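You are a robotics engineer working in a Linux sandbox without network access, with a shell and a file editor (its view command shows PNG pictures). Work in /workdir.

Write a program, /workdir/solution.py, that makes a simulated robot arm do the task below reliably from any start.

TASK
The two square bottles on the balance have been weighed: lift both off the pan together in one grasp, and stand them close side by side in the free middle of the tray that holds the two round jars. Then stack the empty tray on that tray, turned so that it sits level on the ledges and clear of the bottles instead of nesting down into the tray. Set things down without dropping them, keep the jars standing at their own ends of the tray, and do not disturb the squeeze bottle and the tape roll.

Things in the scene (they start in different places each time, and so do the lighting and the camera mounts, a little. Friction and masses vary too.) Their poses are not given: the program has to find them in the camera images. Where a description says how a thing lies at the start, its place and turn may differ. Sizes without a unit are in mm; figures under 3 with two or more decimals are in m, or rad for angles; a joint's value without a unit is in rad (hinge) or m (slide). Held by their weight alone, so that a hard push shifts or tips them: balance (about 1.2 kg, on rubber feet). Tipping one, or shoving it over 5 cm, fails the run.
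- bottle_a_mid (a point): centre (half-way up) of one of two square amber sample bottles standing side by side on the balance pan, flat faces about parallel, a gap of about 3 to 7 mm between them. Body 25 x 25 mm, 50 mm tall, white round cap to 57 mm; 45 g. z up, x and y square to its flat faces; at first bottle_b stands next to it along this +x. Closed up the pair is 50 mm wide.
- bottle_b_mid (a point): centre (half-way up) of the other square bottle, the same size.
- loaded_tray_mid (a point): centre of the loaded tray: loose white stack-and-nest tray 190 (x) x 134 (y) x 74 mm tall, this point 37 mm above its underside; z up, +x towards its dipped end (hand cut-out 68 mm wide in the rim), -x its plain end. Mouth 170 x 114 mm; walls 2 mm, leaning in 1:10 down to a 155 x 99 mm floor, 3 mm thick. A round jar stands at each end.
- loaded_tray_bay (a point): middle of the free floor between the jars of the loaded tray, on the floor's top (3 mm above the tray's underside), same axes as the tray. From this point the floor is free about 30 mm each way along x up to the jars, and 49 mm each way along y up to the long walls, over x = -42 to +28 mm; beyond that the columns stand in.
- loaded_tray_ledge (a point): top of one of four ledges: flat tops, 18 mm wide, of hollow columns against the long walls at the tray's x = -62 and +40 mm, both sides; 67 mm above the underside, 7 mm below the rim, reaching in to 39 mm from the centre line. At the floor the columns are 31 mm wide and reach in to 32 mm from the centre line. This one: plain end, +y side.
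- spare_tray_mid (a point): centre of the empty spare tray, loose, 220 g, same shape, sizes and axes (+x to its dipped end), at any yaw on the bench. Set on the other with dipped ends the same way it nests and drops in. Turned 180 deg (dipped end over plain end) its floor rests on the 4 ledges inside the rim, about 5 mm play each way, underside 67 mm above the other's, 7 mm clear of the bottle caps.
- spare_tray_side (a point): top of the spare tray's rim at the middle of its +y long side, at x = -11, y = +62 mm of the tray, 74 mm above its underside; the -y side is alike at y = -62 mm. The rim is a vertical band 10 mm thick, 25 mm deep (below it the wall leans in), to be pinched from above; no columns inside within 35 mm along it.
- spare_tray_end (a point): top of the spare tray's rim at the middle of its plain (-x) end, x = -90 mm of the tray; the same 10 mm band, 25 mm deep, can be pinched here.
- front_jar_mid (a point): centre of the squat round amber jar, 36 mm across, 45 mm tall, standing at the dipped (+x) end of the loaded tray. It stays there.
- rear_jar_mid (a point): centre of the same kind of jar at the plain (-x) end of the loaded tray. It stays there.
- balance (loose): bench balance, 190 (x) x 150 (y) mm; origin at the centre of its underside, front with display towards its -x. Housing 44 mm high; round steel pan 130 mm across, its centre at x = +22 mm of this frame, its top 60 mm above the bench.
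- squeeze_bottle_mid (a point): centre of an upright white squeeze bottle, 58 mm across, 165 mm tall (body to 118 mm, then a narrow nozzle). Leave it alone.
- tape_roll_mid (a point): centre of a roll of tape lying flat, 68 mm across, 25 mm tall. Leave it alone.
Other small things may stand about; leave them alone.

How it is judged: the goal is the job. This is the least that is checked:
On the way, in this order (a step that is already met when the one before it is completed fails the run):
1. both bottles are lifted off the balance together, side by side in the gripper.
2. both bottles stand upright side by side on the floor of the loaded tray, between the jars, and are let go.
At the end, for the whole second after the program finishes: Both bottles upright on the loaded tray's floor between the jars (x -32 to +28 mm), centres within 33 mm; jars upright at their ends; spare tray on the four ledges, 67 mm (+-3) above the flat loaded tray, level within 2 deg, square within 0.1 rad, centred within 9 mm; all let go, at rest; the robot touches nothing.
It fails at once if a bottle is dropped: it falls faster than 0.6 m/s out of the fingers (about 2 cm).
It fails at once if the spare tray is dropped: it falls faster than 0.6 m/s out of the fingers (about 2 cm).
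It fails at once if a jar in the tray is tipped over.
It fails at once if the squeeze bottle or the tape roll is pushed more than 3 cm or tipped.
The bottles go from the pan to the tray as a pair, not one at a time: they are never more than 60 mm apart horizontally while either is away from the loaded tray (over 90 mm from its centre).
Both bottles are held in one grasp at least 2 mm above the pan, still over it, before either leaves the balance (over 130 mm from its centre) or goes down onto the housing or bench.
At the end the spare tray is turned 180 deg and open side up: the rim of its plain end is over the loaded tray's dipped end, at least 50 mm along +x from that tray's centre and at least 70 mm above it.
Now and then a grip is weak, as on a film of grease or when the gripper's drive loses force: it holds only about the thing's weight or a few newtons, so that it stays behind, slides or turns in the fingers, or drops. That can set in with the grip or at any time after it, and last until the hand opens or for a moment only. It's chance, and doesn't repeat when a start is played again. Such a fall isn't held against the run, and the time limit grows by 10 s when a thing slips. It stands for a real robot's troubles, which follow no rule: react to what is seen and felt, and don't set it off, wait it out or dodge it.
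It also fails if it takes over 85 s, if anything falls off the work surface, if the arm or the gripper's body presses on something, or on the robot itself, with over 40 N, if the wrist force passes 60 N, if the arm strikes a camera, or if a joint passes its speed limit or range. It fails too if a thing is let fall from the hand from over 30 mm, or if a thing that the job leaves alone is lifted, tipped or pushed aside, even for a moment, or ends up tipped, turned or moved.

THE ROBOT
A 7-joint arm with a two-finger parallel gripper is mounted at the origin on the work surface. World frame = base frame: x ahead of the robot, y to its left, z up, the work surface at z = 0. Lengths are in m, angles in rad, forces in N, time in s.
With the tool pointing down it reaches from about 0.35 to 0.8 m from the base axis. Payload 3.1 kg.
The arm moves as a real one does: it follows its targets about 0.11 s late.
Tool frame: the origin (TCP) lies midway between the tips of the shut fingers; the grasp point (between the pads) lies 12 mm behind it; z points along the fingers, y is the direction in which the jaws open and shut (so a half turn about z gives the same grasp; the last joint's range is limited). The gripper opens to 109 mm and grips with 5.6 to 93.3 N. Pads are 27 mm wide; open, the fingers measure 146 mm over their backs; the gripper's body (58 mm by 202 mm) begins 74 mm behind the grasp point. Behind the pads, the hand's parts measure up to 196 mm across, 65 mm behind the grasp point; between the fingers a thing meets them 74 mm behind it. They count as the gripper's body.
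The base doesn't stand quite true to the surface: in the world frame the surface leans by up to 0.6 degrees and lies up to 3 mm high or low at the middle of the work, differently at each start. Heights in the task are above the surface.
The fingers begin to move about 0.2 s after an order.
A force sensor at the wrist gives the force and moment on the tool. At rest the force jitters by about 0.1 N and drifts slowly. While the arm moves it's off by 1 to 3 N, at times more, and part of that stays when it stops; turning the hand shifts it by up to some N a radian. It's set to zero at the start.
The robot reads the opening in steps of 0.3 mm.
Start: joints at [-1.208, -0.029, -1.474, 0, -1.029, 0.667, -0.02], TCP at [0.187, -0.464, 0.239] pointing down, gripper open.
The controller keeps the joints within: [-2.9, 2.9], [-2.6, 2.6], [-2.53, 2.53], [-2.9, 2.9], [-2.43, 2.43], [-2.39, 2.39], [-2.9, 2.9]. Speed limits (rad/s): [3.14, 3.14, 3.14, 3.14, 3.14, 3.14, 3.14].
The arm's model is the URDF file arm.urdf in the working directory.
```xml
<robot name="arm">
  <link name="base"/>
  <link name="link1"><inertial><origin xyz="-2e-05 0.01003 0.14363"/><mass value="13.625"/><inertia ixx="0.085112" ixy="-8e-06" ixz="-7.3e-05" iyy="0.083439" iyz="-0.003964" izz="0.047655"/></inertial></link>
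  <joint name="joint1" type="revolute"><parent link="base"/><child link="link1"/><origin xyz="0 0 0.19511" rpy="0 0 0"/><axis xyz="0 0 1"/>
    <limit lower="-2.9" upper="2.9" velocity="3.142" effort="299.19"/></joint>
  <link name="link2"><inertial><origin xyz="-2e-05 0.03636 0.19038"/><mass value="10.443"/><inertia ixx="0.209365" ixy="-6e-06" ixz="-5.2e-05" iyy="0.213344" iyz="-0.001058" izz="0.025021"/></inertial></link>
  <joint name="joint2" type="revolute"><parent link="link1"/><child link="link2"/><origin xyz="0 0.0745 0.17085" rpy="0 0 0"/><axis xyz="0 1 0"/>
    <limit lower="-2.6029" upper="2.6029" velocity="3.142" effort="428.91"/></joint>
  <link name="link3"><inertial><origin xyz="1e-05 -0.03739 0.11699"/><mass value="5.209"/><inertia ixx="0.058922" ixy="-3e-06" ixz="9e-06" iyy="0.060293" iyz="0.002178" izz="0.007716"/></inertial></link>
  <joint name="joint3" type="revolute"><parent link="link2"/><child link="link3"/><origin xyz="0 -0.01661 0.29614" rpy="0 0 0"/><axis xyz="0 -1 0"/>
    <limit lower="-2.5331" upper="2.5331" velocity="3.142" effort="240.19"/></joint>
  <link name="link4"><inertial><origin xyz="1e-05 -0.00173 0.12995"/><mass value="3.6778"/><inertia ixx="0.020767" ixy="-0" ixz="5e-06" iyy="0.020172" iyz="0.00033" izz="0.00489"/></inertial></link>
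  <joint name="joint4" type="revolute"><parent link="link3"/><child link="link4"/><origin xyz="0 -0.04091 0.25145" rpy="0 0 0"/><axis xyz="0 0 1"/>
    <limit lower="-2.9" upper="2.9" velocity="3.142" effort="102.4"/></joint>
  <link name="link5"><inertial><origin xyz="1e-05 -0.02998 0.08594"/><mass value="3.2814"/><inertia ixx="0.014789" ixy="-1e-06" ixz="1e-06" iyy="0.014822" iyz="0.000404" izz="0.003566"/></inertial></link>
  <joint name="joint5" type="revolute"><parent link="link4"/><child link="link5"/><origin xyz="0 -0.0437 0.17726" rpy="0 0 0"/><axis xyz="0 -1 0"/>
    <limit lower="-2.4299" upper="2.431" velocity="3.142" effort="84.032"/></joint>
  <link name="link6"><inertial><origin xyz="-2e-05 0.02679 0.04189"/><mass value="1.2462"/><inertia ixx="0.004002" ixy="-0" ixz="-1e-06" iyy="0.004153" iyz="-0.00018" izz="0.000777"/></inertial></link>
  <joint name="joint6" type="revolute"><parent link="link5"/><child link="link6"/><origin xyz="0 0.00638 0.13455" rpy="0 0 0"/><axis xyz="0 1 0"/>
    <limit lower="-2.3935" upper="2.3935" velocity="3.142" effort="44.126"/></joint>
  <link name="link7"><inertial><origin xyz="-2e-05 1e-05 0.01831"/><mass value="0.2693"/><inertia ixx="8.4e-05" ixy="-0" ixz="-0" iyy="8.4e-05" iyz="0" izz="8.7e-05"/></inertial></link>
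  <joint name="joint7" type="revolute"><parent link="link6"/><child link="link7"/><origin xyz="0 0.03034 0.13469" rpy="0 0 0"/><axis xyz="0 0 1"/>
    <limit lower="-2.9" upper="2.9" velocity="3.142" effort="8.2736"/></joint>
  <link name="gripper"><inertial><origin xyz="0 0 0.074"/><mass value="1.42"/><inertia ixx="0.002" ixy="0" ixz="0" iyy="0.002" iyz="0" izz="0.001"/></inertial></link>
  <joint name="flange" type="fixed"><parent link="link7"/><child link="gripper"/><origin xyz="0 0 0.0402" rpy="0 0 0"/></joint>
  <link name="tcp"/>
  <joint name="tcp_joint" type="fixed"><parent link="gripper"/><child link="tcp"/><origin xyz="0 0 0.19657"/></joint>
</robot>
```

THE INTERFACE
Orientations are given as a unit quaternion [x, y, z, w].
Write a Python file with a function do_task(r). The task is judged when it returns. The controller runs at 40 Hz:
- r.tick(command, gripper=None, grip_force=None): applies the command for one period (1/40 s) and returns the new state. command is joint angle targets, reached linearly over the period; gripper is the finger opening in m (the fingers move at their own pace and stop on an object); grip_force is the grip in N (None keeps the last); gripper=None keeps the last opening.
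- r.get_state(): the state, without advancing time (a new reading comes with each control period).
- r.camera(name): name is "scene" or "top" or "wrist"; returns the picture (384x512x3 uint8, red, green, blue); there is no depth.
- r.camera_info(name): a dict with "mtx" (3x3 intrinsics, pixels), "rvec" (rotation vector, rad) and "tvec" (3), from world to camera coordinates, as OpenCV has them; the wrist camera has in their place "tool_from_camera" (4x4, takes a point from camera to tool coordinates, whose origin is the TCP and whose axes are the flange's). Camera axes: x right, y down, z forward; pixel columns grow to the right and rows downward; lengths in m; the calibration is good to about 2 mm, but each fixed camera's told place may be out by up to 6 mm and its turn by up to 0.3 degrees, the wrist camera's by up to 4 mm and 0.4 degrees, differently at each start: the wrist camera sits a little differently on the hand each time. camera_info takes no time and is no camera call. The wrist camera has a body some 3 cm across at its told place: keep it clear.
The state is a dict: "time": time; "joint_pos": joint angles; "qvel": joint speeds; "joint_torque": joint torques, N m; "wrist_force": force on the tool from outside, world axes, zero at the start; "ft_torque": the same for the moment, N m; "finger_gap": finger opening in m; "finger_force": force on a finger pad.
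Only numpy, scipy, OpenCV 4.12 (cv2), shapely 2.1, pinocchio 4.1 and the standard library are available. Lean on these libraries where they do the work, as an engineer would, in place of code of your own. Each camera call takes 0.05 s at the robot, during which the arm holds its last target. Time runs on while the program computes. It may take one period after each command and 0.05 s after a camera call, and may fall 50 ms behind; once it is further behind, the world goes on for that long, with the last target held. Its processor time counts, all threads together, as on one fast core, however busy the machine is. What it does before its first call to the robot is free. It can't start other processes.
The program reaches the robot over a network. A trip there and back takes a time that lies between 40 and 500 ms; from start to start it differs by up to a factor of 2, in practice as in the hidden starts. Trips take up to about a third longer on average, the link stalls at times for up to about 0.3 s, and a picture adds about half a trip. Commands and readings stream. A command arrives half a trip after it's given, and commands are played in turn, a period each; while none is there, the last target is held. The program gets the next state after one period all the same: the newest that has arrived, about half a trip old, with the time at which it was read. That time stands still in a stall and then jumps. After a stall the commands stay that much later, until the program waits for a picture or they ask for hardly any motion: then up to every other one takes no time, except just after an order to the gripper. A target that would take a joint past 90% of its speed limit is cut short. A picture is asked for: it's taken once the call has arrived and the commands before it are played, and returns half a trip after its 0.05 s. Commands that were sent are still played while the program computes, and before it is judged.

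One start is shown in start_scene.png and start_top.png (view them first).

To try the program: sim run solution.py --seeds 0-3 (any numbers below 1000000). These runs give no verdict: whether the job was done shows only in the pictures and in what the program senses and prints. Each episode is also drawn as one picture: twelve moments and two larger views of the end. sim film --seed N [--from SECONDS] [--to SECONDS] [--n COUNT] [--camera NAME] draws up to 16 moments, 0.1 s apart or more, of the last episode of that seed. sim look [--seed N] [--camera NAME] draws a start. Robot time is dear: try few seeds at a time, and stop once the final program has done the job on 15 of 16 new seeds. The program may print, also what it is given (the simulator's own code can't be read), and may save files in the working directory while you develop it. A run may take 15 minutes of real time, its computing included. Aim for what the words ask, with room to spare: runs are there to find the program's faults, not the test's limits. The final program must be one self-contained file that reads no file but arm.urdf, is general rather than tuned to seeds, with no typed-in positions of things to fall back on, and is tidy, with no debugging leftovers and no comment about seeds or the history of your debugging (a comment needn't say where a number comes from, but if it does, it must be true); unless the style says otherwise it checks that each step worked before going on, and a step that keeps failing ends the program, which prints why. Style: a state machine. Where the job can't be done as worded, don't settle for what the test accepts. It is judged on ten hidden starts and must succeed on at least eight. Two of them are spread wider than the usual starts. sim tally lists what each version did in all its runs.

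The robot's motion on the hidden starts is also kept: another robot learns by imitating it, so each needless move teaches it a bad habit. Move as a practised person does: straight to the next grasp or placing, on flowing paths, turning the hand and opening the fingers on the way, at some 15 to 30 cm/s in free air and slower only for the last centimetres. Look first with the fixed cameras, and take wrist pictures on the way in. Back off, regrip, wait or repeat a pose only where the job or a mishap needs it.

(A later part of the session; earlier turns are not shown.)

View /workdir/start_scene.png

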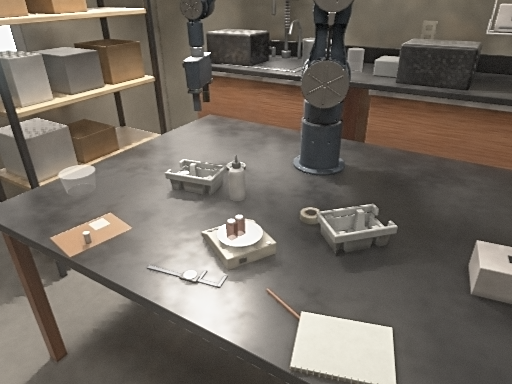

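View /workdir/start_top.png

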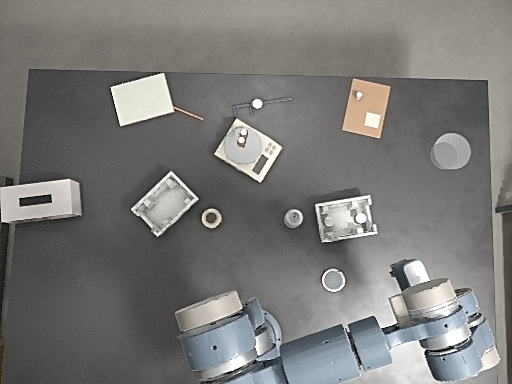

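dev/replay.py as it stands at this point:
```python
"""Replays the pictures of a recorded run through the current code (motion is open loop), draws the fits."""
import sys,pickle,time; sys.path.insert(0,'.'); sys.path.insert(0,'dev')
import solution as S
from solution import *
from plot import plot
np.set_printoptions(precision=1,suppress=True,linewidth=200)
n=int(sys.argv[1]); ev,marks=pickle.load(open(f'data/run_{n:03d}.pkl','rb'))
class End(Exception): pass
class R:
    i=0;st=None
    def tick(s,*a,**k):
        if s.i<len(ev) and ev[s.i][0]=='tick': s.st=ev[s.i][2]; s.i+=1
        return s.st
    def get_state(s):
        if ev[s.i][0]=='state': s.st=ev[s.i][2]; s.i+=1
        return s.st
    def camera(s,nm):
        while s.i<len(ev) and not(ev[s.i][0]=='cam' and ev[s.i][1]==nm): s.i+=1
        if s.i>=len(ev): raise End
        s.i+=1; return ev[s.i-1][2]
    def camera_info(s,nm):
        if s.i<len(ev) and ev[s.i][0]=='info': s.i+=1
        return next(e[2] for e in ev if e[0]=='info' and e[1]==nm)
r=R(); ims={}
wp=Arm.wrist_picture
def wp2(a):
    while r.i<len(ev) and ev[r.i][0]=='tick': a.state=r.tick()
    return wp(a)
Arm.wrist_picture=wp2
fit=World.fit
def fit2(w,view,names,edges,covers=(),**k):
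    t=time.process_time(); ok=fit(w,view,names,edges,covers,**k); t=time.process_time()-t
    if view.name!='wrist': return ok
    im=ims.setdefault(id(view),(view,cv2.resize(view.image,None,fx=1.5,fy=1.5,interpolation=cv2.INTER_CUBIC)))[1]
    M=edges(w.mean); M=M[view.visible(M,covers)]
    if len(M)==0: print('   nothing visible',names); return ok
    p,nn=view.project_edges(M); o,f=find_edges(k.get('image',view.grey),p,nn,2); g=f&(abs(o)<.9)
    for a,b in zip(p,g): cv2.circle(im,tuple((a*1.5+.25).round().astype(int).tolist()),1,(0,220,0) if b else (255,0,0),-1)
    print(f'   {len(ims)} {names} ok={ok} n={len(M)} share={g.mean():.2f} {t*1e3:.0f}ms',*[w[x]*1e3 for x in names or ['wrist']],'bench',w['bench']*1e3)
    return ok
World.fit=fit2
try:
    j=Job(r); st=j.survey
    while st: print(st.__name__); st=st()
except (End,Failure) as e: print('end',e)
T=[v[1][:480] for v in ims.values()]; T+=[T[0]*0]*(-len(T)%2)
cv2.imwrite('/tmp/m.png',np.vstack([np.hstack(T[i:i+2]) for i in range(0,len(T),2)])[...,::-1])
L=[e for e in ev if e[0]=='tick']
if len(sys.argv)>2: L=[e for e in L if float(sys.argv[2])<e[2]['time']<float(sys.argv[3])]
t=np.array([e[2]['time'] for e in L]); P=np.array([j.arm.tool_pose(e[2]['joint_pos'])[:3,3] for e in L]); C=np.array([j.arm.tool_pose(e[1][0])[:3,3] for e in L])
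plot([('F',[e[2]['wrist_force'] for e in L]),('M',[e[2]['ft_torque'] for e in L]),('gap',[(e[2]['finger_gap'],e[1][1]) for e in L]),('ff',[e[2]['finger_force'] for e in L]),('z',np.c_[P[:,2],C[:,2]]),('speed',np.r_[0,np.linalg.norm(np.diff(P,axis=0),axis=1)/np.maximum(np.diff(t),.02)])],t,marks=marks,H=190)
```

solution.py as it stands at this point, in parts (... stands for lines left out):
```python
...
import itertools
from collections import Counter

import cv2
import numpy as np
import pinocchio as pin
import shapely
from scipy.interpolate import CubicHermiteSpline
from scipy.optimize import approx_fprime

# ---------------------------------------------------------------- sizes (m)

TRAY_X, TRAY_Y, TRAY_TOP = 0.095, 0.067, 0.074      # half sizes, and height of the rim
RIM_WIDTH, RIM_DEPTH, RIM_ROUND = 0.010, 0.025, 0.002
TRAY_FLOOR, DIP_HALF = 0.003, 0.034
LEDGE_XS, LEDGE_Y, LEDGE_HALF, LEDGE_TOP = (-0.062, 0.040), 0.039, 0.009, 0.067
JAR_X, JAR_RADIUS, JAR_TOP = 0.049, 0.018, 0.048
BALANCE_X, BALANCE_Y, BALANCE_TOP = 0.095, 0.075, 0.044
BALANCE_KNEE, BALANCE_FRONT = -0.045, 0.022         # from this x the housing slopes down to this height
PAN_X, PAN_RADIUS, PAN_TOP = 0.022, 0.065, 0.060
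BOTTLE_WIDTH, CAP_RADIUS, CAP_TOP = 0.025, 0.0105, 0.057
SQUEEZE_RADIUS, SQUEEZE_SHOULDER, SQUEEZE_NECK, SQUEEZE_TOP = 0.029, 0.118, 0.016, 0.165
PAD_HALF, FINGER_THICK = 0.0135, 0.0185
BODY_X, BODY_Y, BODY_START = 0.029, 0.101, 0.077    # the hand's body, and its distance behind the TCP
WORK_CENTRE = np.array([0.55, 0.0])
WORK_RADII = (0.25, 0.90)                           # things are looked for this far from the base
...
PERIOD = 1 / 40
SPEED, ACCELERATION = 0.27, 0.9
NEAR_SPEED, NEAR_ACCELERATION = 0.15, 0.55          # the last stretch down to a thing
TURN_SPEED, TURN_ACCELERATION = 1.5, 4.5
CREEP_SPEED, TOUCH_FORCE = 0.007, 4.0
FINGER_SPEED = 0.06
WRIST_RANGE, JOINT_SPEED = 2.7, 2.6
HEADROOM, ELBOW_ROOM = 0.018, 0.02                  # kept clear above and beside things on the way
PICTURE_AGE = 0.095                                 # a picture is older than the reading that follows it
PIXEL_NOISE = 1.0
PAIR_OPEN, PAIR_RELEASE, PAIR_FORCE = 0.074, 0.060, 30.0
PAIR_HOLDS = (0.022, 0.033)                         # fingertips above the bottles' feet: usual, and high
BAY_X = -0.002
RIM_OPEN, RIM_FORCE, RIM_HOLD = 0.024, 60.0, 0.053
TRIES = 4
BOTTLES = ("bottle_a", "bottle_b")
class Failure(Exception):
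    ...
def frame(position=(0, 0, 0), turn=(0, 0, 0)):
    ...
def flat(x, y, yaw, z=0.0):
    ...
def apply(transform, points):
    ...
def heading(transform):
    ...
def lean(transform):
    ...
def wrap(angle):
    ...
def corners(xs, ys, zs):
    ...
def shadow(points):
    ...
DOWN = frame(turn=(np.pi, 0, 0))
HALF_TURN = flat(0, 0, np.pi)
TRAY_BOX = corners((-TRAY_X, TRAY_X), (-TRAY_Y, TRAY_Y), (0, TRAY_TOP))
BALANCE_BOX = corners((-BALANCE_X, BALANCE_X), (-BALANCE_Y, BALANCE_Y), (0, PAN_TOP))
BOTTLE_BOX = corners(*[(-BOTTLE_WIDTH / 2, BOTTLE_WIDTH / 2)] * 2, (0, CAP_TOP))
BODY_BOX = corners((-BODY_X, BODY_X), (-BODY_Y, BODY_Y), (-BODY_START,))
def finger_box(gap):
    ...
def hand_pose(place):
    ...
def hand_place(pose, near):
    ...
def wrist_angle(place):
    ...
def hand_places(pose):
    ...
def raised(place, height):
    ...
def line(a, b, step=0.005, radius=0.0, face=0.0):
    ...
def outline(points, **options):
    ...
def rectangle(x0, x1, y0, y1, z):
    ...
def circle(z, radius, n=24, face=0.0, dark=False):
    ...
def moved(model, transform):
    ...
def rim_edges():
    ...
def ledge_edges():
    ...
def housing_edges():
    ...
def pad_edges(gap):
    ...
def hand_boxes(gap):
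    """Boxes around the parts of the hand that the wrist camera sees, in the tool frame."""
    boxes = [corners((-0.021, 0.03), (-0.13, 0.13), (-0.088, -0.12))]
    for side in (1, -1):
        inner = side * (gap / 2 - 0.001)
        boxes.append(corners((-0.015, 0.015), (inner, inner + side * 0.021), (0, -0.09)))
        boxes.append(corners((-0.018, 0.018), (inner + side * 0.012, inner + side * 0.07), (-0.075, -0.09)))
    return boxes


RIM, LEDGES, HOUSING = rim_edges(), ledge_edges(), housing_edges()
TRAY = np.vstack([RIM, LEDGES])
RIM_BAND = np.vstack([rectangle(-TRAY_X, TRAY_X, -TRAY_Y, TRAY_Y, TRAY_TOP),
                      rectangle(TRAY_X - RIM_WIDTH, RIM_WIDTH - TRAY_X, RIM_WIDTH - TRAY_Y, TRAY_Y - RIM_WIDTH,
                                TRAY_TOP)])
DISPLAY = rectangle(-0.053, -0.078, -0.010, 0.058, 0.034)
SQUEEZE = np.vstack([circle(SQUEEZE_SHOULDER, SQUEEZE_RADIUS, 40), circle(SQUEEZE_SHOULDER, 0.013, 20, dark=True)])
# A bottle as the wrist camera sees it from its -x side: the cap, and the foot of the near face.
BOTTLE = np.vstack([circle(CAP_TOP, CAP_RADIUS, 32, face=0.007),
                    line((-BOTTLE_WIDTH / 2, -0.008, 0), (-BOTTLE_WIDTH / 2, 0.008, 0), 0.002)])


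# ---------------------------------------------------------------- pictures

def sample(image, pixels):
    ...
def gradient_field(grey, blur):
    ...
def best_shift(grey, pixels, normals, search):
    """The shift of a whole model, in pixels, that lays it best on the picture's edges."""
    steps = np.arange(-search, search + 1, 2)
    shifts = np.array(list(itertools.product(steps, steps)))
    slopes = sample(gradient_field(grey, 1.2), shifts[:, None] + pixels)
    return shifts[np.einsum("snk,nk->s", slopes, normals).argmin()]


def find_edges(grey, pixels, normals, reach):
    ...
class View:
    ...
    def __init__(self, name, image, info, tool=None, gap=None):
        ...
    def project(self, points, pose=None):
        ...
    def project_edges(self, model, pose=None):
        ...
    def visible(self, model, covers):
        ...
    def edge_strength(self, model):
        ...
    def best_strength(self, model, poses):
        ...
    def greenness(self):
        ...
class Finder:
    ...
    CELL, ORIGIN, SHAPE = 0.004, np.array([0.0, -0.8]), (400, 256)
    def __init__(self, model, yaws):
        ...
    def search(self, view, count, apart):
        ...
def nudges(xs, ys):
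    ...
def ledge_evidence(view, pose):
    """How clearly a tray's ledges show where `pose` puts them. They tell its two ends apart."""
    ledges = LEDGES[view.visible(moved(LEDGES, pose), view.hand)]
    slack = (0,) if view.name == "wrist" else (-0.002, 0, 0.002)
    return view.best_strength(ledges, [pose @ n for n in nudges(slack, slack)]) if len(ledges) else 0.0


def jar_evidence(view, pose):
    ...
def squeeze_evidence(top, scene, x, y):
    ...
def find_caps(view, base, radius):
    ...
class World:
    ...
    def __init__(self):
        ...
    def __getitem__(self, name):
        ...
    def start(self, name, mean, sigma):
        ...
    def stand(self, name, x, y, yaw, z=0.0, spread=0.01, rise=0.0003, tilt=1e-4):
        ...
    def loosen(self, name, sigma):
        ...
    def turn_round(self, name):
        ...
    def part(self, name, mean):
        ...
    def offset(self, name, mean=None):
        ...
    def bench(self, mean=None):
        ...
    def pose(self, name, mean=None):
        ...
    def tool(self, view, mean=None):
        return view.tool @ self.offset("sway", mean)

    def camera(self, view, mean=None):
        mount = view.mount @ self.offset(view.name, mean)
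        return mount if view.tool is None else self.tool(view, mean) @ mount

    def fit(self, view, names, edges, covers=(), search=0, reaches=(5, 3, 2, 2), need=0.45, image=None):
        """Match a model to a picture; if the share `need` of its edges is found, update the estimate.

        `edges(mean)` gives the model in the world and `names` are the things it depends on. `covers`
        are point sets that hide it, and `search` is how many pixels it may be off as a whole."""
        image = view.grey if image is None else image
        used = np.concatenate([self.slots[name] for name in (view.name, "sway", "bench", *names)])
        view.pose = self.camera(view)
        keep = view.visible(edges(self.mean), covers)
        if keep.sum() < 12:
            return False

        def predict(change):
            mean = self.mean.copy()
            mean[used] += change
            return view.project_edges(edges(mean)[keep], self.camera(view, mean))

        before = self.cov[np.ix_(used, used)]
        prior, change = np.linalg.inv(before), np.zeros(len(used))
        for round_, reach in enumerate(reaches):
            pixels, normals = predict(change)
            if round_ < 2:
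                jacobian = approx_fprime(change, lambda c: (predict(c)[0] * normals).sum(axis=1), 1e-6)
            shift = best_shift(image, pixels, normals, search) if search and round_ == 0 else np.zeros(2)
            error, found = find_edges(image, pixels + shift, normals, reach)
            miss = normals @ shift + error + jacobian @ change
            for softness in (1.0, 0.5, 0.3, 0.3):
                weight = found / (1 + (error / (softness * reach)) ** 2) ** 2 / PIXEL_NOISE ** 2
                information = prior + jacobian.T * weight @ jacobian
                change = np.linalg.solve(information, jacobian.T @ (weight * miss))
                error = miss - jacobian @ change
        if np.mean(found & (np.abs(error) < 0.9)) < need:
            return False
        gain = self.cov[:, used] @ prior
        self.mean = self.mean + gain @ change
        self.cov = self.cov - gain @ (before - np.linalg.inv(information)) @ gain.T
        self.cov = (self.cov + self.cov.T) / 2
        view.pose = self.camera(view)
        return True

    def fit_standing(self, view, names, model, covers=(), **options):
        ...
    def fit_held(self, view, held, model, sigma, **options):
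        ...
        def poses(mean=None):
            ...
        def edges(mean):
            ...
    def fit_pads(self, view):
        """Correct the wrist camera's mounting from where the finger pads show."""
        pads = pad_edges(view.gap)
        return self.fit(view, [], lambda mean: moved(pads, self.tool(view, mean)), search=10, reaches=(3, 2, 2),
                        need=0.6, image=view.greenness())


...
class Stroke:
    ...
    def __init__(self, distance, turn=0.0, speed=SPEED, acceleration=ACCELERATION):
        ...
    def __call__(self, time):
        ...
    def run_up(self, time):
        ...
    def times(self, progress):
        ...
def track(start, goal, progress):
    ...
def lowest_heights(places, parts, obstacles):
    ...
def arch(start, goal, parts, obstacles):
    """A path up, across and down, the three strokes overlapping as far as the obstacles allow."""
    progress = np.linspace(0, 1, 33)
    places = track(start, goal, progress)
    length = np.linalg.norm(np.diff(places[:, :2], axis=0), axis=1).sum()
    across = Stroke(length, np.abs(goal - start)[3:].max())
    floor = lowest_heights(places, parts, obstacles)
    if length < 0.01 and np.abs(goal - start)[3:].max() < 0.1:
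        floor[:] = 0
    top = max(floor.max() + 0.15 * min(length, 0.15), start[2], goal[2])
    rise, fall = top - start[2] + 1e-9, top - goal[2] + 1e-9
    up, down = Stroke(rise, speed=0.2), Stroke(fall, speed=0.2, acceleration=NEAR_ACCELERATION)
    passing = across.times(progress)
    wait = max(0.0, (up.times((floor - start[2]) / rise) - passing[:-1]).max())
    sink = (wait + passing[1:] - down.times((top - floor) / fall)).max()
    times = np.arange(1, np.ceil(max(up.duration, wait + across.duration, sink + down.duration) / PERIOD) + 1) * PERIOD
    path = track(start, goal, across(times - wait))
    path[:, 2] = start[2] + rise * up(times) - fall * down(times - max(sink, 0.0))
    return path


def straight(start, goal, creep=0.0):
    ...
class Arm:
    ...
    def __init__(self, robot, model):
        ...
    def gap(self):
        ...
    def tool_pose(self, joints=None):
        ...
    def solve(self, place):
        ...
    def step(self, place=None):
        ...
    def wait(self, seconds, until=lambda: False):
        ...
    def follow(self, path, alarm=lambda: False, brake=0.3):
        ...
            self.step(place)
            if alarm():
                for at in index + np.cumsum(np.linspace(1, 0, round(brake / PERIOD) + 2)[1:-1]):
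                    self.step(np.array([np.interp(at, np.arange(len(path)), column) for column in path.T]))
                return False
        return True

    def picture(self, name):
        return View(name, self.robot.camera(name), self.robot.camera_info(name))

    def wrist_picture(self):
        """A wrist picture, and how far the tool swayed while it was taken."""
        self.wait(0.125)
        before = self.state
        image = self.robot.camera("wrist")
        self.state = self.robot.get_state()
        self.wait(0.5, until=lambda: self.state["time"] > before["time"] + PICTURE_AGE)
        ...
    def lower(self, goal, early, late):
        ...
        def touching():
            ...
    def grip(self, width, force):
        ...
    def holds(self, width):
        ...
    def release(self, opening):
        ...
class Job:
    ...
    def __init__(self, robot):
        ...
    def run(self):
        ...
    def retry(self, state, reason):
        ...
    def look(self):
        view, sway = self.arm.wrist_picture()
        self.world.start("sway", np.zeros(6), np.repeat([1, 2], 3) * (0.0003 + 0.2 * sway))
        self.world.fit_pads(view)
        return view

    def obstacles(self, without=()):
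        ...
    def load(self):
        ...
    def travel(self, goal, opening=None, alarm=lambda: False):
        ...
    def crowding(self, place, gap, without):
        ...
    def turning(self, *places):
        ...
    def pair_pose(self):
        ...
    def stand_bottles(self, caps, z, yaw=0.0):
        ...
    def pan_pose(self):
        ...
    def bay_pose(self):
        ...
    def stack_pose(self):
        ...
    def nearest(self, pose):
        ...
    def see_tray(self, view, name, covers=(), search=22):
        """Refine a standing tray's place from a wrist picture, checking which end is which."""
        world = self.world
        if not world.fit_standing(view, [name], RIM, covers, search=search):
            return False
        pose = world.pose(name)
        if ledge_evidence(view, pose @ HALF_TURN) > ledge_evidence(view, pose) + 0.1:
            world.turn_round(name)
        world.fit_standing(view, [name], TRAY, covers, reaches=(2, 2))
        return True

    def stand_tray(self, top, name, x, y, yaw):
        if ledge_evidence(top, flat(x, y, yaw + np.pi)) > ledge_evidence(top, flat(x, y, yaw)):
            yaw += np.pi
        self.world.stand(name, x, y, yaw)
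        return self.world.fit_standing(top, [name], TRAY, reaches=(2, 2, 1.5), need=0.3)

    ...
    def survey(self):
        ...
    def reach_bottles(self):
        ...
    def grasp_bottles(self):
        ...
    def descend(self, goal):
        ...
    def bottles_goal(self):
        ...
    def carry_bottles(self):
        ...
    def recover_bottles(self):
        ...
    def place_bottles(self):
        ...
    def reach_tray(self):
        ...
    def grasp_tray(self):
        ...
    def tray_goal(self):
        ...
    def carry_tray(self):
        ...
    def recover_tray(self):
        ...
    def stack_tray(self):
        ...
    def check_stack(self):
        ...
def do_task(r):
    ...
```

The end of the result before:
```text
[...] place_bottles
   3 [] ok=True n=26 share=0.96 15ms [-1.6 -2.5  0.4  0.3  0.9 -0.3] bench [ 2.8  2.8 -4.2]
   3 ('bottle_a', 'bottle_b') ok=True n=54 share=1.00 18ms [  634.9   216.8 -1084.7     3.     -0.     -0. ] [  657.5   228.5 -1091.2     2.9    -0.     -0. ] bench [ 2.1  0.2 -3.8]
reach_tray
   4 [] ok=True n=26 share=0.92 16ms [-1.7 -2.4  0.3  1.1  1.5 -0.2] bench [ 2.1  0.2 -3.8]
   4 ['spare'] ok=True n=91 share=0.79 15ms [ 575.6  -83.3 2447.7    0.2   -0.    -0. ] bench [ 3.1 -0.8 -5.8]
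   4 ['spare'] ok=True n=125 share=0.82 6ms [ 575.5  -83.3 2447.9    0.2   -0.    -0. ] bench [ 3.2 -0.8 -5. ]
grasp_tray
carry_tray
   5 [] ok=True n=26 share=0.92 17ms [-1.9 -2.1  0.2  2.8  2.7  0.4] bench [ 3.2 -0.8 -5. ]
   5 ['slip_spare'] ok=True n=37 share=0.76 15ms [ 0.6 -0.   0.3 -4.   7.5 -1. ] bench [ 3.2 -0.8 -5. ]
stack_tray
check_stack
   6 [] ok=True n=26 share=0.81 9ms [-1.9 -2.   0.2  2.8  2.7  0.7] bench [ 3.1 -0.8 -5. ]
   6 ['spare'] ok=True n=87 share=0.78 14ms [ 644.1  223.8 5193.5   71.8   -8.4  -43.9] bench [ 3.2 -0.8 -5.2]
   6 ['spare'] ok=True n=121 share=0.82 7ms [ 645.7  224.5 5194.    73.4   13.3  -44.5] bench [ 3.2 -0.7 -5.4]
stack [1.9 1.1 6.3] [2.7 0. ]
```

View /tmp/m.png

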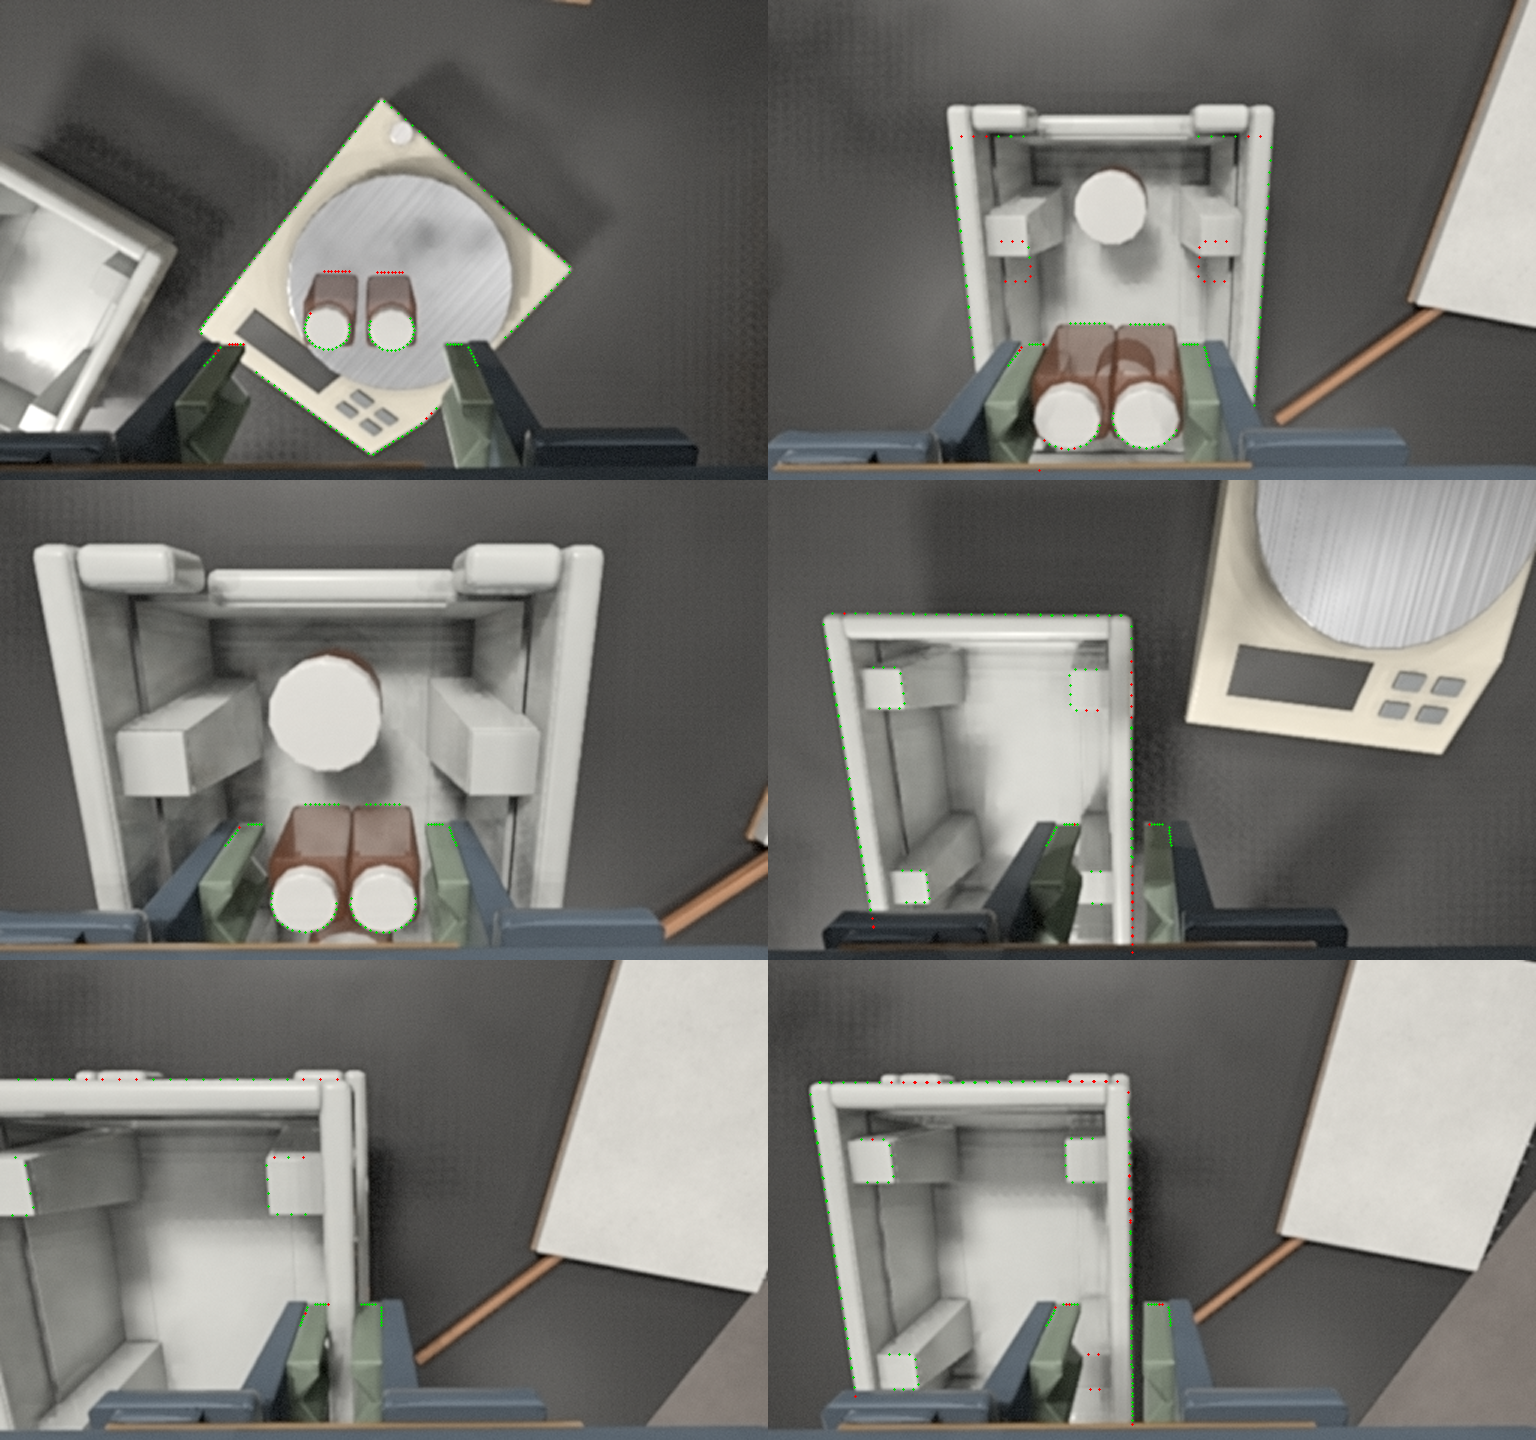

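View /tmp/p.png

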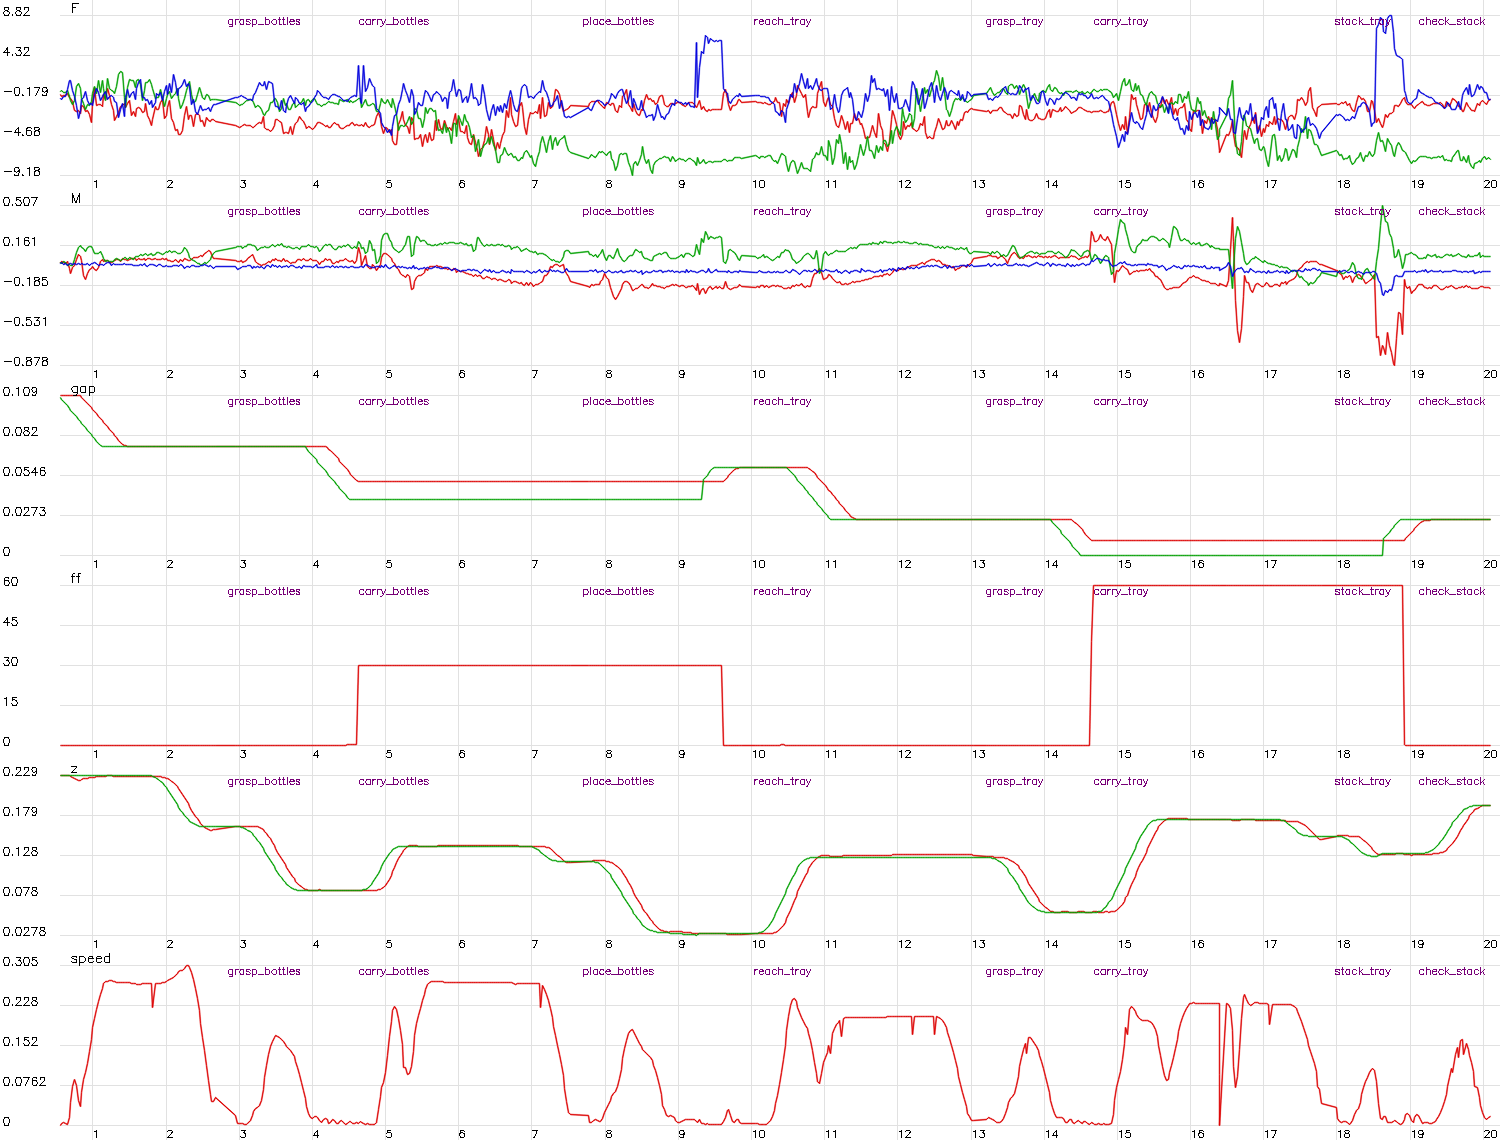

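```bash
cd /workdir; python - <<'E'
s=open('solution.py').read()
def rep(a,b):
    global s
    assert s.count(a)==1,a
    s=s.replace(a,b)
rep('''    """The shift of a whole model, in pixels, that lays it best on the picture's edges."""''','''    """The shift of a whole model, in pixels, that lays it best on the picture's edges, and its score."""''')
rep('''    return shifts[np.einsum("snk,nk->s", slopes, normals).argmin()]
''','''    scores = -np.einsum("snk,nk->s", slopes, normals) / len(pixels)
    return shifts[scores.argmax()], scores.max()
''')
rep("shift = best_shift(image, pixels, normals, search) if","shift = best_shift(image, pixels, normals, search)[0] if")
rep('''        if np.mean(found & (np.abs(error) < 0.9)) < need:
''','''        matched = normals[found & (np.abs(error) < 0.9)]
        self.q = eigvalsh(matched.T @ matched, normals.T @ normals + 1e-6 * np.eye(2))[0]
        if self.q < need:
''')
rep("from scipy.optimize","from scipy.linalg import eigvalsh\nfrom scipy.optimize")
rep("need=0.45, image","need=0.4, image")
rep("need=0.6, image","need=0.4, image")
rep('''if the share `need` of its edges is found, update the estimate.''','''update the estimate if, in every direction, the share `need` fits.''')
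a=s.index('        world = self.world\n        if not world.fit_standing(view, [name], RIM'); b=s.index("    def stand_tray")
s=s[:a]+'''        world, scores = self.world, []
        for turn in (np.eye(4), HALF_TURN):
            model = moved(TRAY, world.pose(name) @ turn)
            model = model[view.visible(model, [*view.hand, *covers])]
            scores.append(best_shift(view.grey, *view.project_edges(model), search)[1] if len(model) else 0.0)
        print("   scores", np.round(scores, 2).tolist())
        if scores[1] > scores[0] + 0.03:
            world.turn_round(name)
        return world.fit_standing(view, [name], TRAY, covers, search=search)

'''+s[b:]
rep('''    ledges = LEDGES[view.visible(moved(LEDGES, pose), view.hand)]
    slack = (0,) if view.name == "wrist" else (-0.002, 0, 0.002)
    return view.best_strength(ledges, [pose @ n for n in nudges(slack, slack)]) if len(ledges) else 0.0
''','''    slack = (-0.002, 0, 0.002)
    return view.best_strength(LEDGES, [pose @ n for n in nudges(slack, slack)])
''')
rep('''        self.world.start("sway", np.zeros(6), np.repeat([1, 2], 3) * (0.0003 + 0.2 * sway))
''','''        self.world.start("sway", np.zeros(6), np.repeat([1, 2], 3) * (0.0003 + 0.2 * sway))
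        view.pose = self.world.camera(view)
''')
rep("line((-BOTTLE_WIDTH / 2, -0.008, 0), (-BOTTLE_WIDTH / 2, 0.008, 0), 0.002)","line((-0.0112, -0.008, 0), (-0.0112, 0.008, 0), 0.002)")
rep("top = max(floor.max() + 0.15 * min(length, 0.15), start[2], goal[2])","top = max(floor.max() + min(0.15 * length, 0.03), start[2], goal[2])")
rep("    passing = across.times(progress)\n","    slack = 0.0015 / max(length + BODY_Y * abs(goal[3] - start[3]), 0.01)     # sideways play at either end\n    passing = across.times(progress.clip(slack, 1 - slack))\n")
rep('''    def picture(self, name):
        return View(name, self.robot.camera(name), self.robot.camera_info(name))
''','''    def picture(self, name):
        image = self.robot.camera(name)
        self.state = self.robot.get_state()
        return View(name, image, self.robot.camera_info(name))
''')
open('solution.py','w').write(s)
s=open('dev/replay.py').read()
s=s.replace("share={g.mean():.2f}","q={getattr(w,'q',0):.2f}")
open('dev/replay.py','w').write(s)
E
python dev/replay.py 0 | head -16; python -c "
import pickle,numpy as np
np.set_printoptions(precision=4,suppress=True,linewidth=200)
ev,m=pickle.load(open('data/run_000.pkl','rb'))
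for e in [e for e in ev if e[0] in('state','tick')][:16]: print(e[2]['time'],e[2]['joint_pos'],e[1] and e[1][0])
d=pickle.load(open('data/p0_0.pkl','rb'))"
```

```text
survey
reach_bottles
   1 [] ok=True n=26 q=0.63 10ms [-1.4 -2.3  0.5  1.  -0.6  0.1] bench [ 1.5 -1.7 -2.2]
   1 ['balance'] ok=True n=118 q=0.97 18ms [ 554.8 -299.5 5469.1    0.     0.    -0. ] bench [ 1.2 -1.6 -4.9]
   1 ('bottle_a', 'bottle_b') ok=True n=59 q=0.97 10ms [ 572.2 -280.  3010.4   60.    -0.    -0. ] [ 568.  -309.8 3032.3   60.     0.    -0. ] bench [ 1.1 -1.6 -2.6]
grasp_bottles
carry_bottles
   2 [] ok=True n=26 q=0.83 14ms [-1.4 -2.3  0.5  1.  -0.6 -0.8] bench [ 1.  -1.5 -2.7]
   2 ['slip_bottle_a', 'slip_bottle_b'] ok=True n=44 q=0.91 16ms [-0.3  0.  -0.3  0.3  7.1 -0.3] [ 0.2  0.   0.5  0.  13.2 -0.2] bench [ 1.  -1.5 -2.7]
   scores [0.45, 0.34]
   2 ['loaded'] ok=True n=78 q=0.92 16ms [ 640.1  230.6 2053.9    0.1    0.    -0. ] bench [ 2.4  3.2 -2.6]
place_bottles
   3 [] ok=True n=26 q=1.00 10ms [-1.4 -2.6  1.1 -0.5 -0.6 -1.1] bench [ 2.2  3.2 -2.7]
   3 ('bottle_a', 'bottle_b') ok=True n=52 q=1.00 13ms [  634.5   218.3 -1084.9     3.1    -0.      0. ] [  656.9   229.8 -1085.5     3.     -0.     -0. ] bench [ 2.4  3.8 -2.1]
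reach_tray
   4 [] ok=True n=26 q=0.85 9ms [-1.4 -2.7  1.1 -0.9 -0.5 -1. ] bench [ 2.4  3.8 -2.1]
0.0 [-1.208  -0.022  -1.4863  0.0014 -1.0316  0.6672 -0.02  ] None
0.55 [-1.208  -0.0218 -1.4866  0.0014 -1.0317  0.6672 -0.02  ] [-1.2079 -0.022  -1.4863  0.0014 -1.0316  0.6672 -0.02  ]
0.575 [-1.208  -0.0218 -1.4866  0.0014 -1.0317  0.6672 -0.02  ] [-1.2077 -0.022  -1.4863  0.0014 -1.0316  0.6671 -0.0201]
0.6 [-1.208  -0.0219 -1.4865  0.0014 -1.0317  0.6672 -0.02  ] [-1.2071 -0.0221 -1.4864  0.0014 -1.0316  0.6671 -0.0202]
0.625 [-1.208  -0.0219 -1.4865  0.0014 -1.0316  0.6672 -0.02  ] [-1.206  -0.0221 -1.4864  0.0014 -1.0316  0.6671 -0.0205]
0.65 [-1.208  -0.022  -1.4865  0.0014 -1.0315  0.6672 -0.02  ] [-1.2041 -0.0222 -1.4865  0.0014 -1.0317  0.667  -0.021 ]
0.675 [-1.2079 -0.0219 -1.4872  0.0013 -1.0313  0.667  -0.02  ] [-1.2014 -0.0223 -1.4866  0.0013 -1.0318  0.6668 -0.0216]
0.7 [-1.2079 -0.0213 -1.4884  0.0013 -1.0312  0.6669 -0.02  ] [-1.1977 -0.0225 -1.4867  0.0013 -1.0319  0.6667 -0.0226]
0.725 [-1.2079 -0.0202 -1.4902  0.0014 -1.0314  0.6671 -0.02  ] [-1.193  -0.0227 -1.4869  0.0013 -1.032   0.6664 -0.0238]
0.75 [-1.2078 -0.0188 -1.4921  0.0014 -1.032   0.6672 -0.02  ] [-1.1872 -0.0228 -1.487   0.0012 -1.0321  0.6662 -0.0252]
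0.775 [-1.2074 -0.0176 -1.4937  0.0013 -1.0327  0.6674 -0.0202] [-1.1802 -0.023  -1.4871  0.0012 -1.0321  0.6659 -0.027 ]
0.8 [-1.2063 -0.0171 -1.4945  0.0013 -1.0333  0.6675 -0.0206] [-1.172  -0.023  -1.4872  0.0011 -1.0322  0.6657 -0.029 ]
0.825 [-1.2045 -0.0172 -1.4945  0.0012 -1.0335  0.6675 -0.0213] [-1.1628 -0.023  -1.4872  0.001  -1.0322  0.6655 -0.0313]
0.85 [-1.2017 -0.0177 -1.4937  0.0011 -1.0333  0.6674 -0.0221] [-1.1525 -0.0228 -1.487   0.0009 -1.0321  0.6653 -0.0339]
0.875 [-1.1979 -0.0185 -1.4927  0.0009 -1.0328  0.667  -0.0231] [-1.1413 -0.0225 -1.4867  0.0009 -1.0318  0.6651 -0.0368]
0.9 [-1.1932 -0.019  -1.4918  0.0009 -1.0327  0.6667 -0.0244] [-1.1293 -0.0219 -1.4862  0.0008 -1.0315  0.6651 -0.0398]
```

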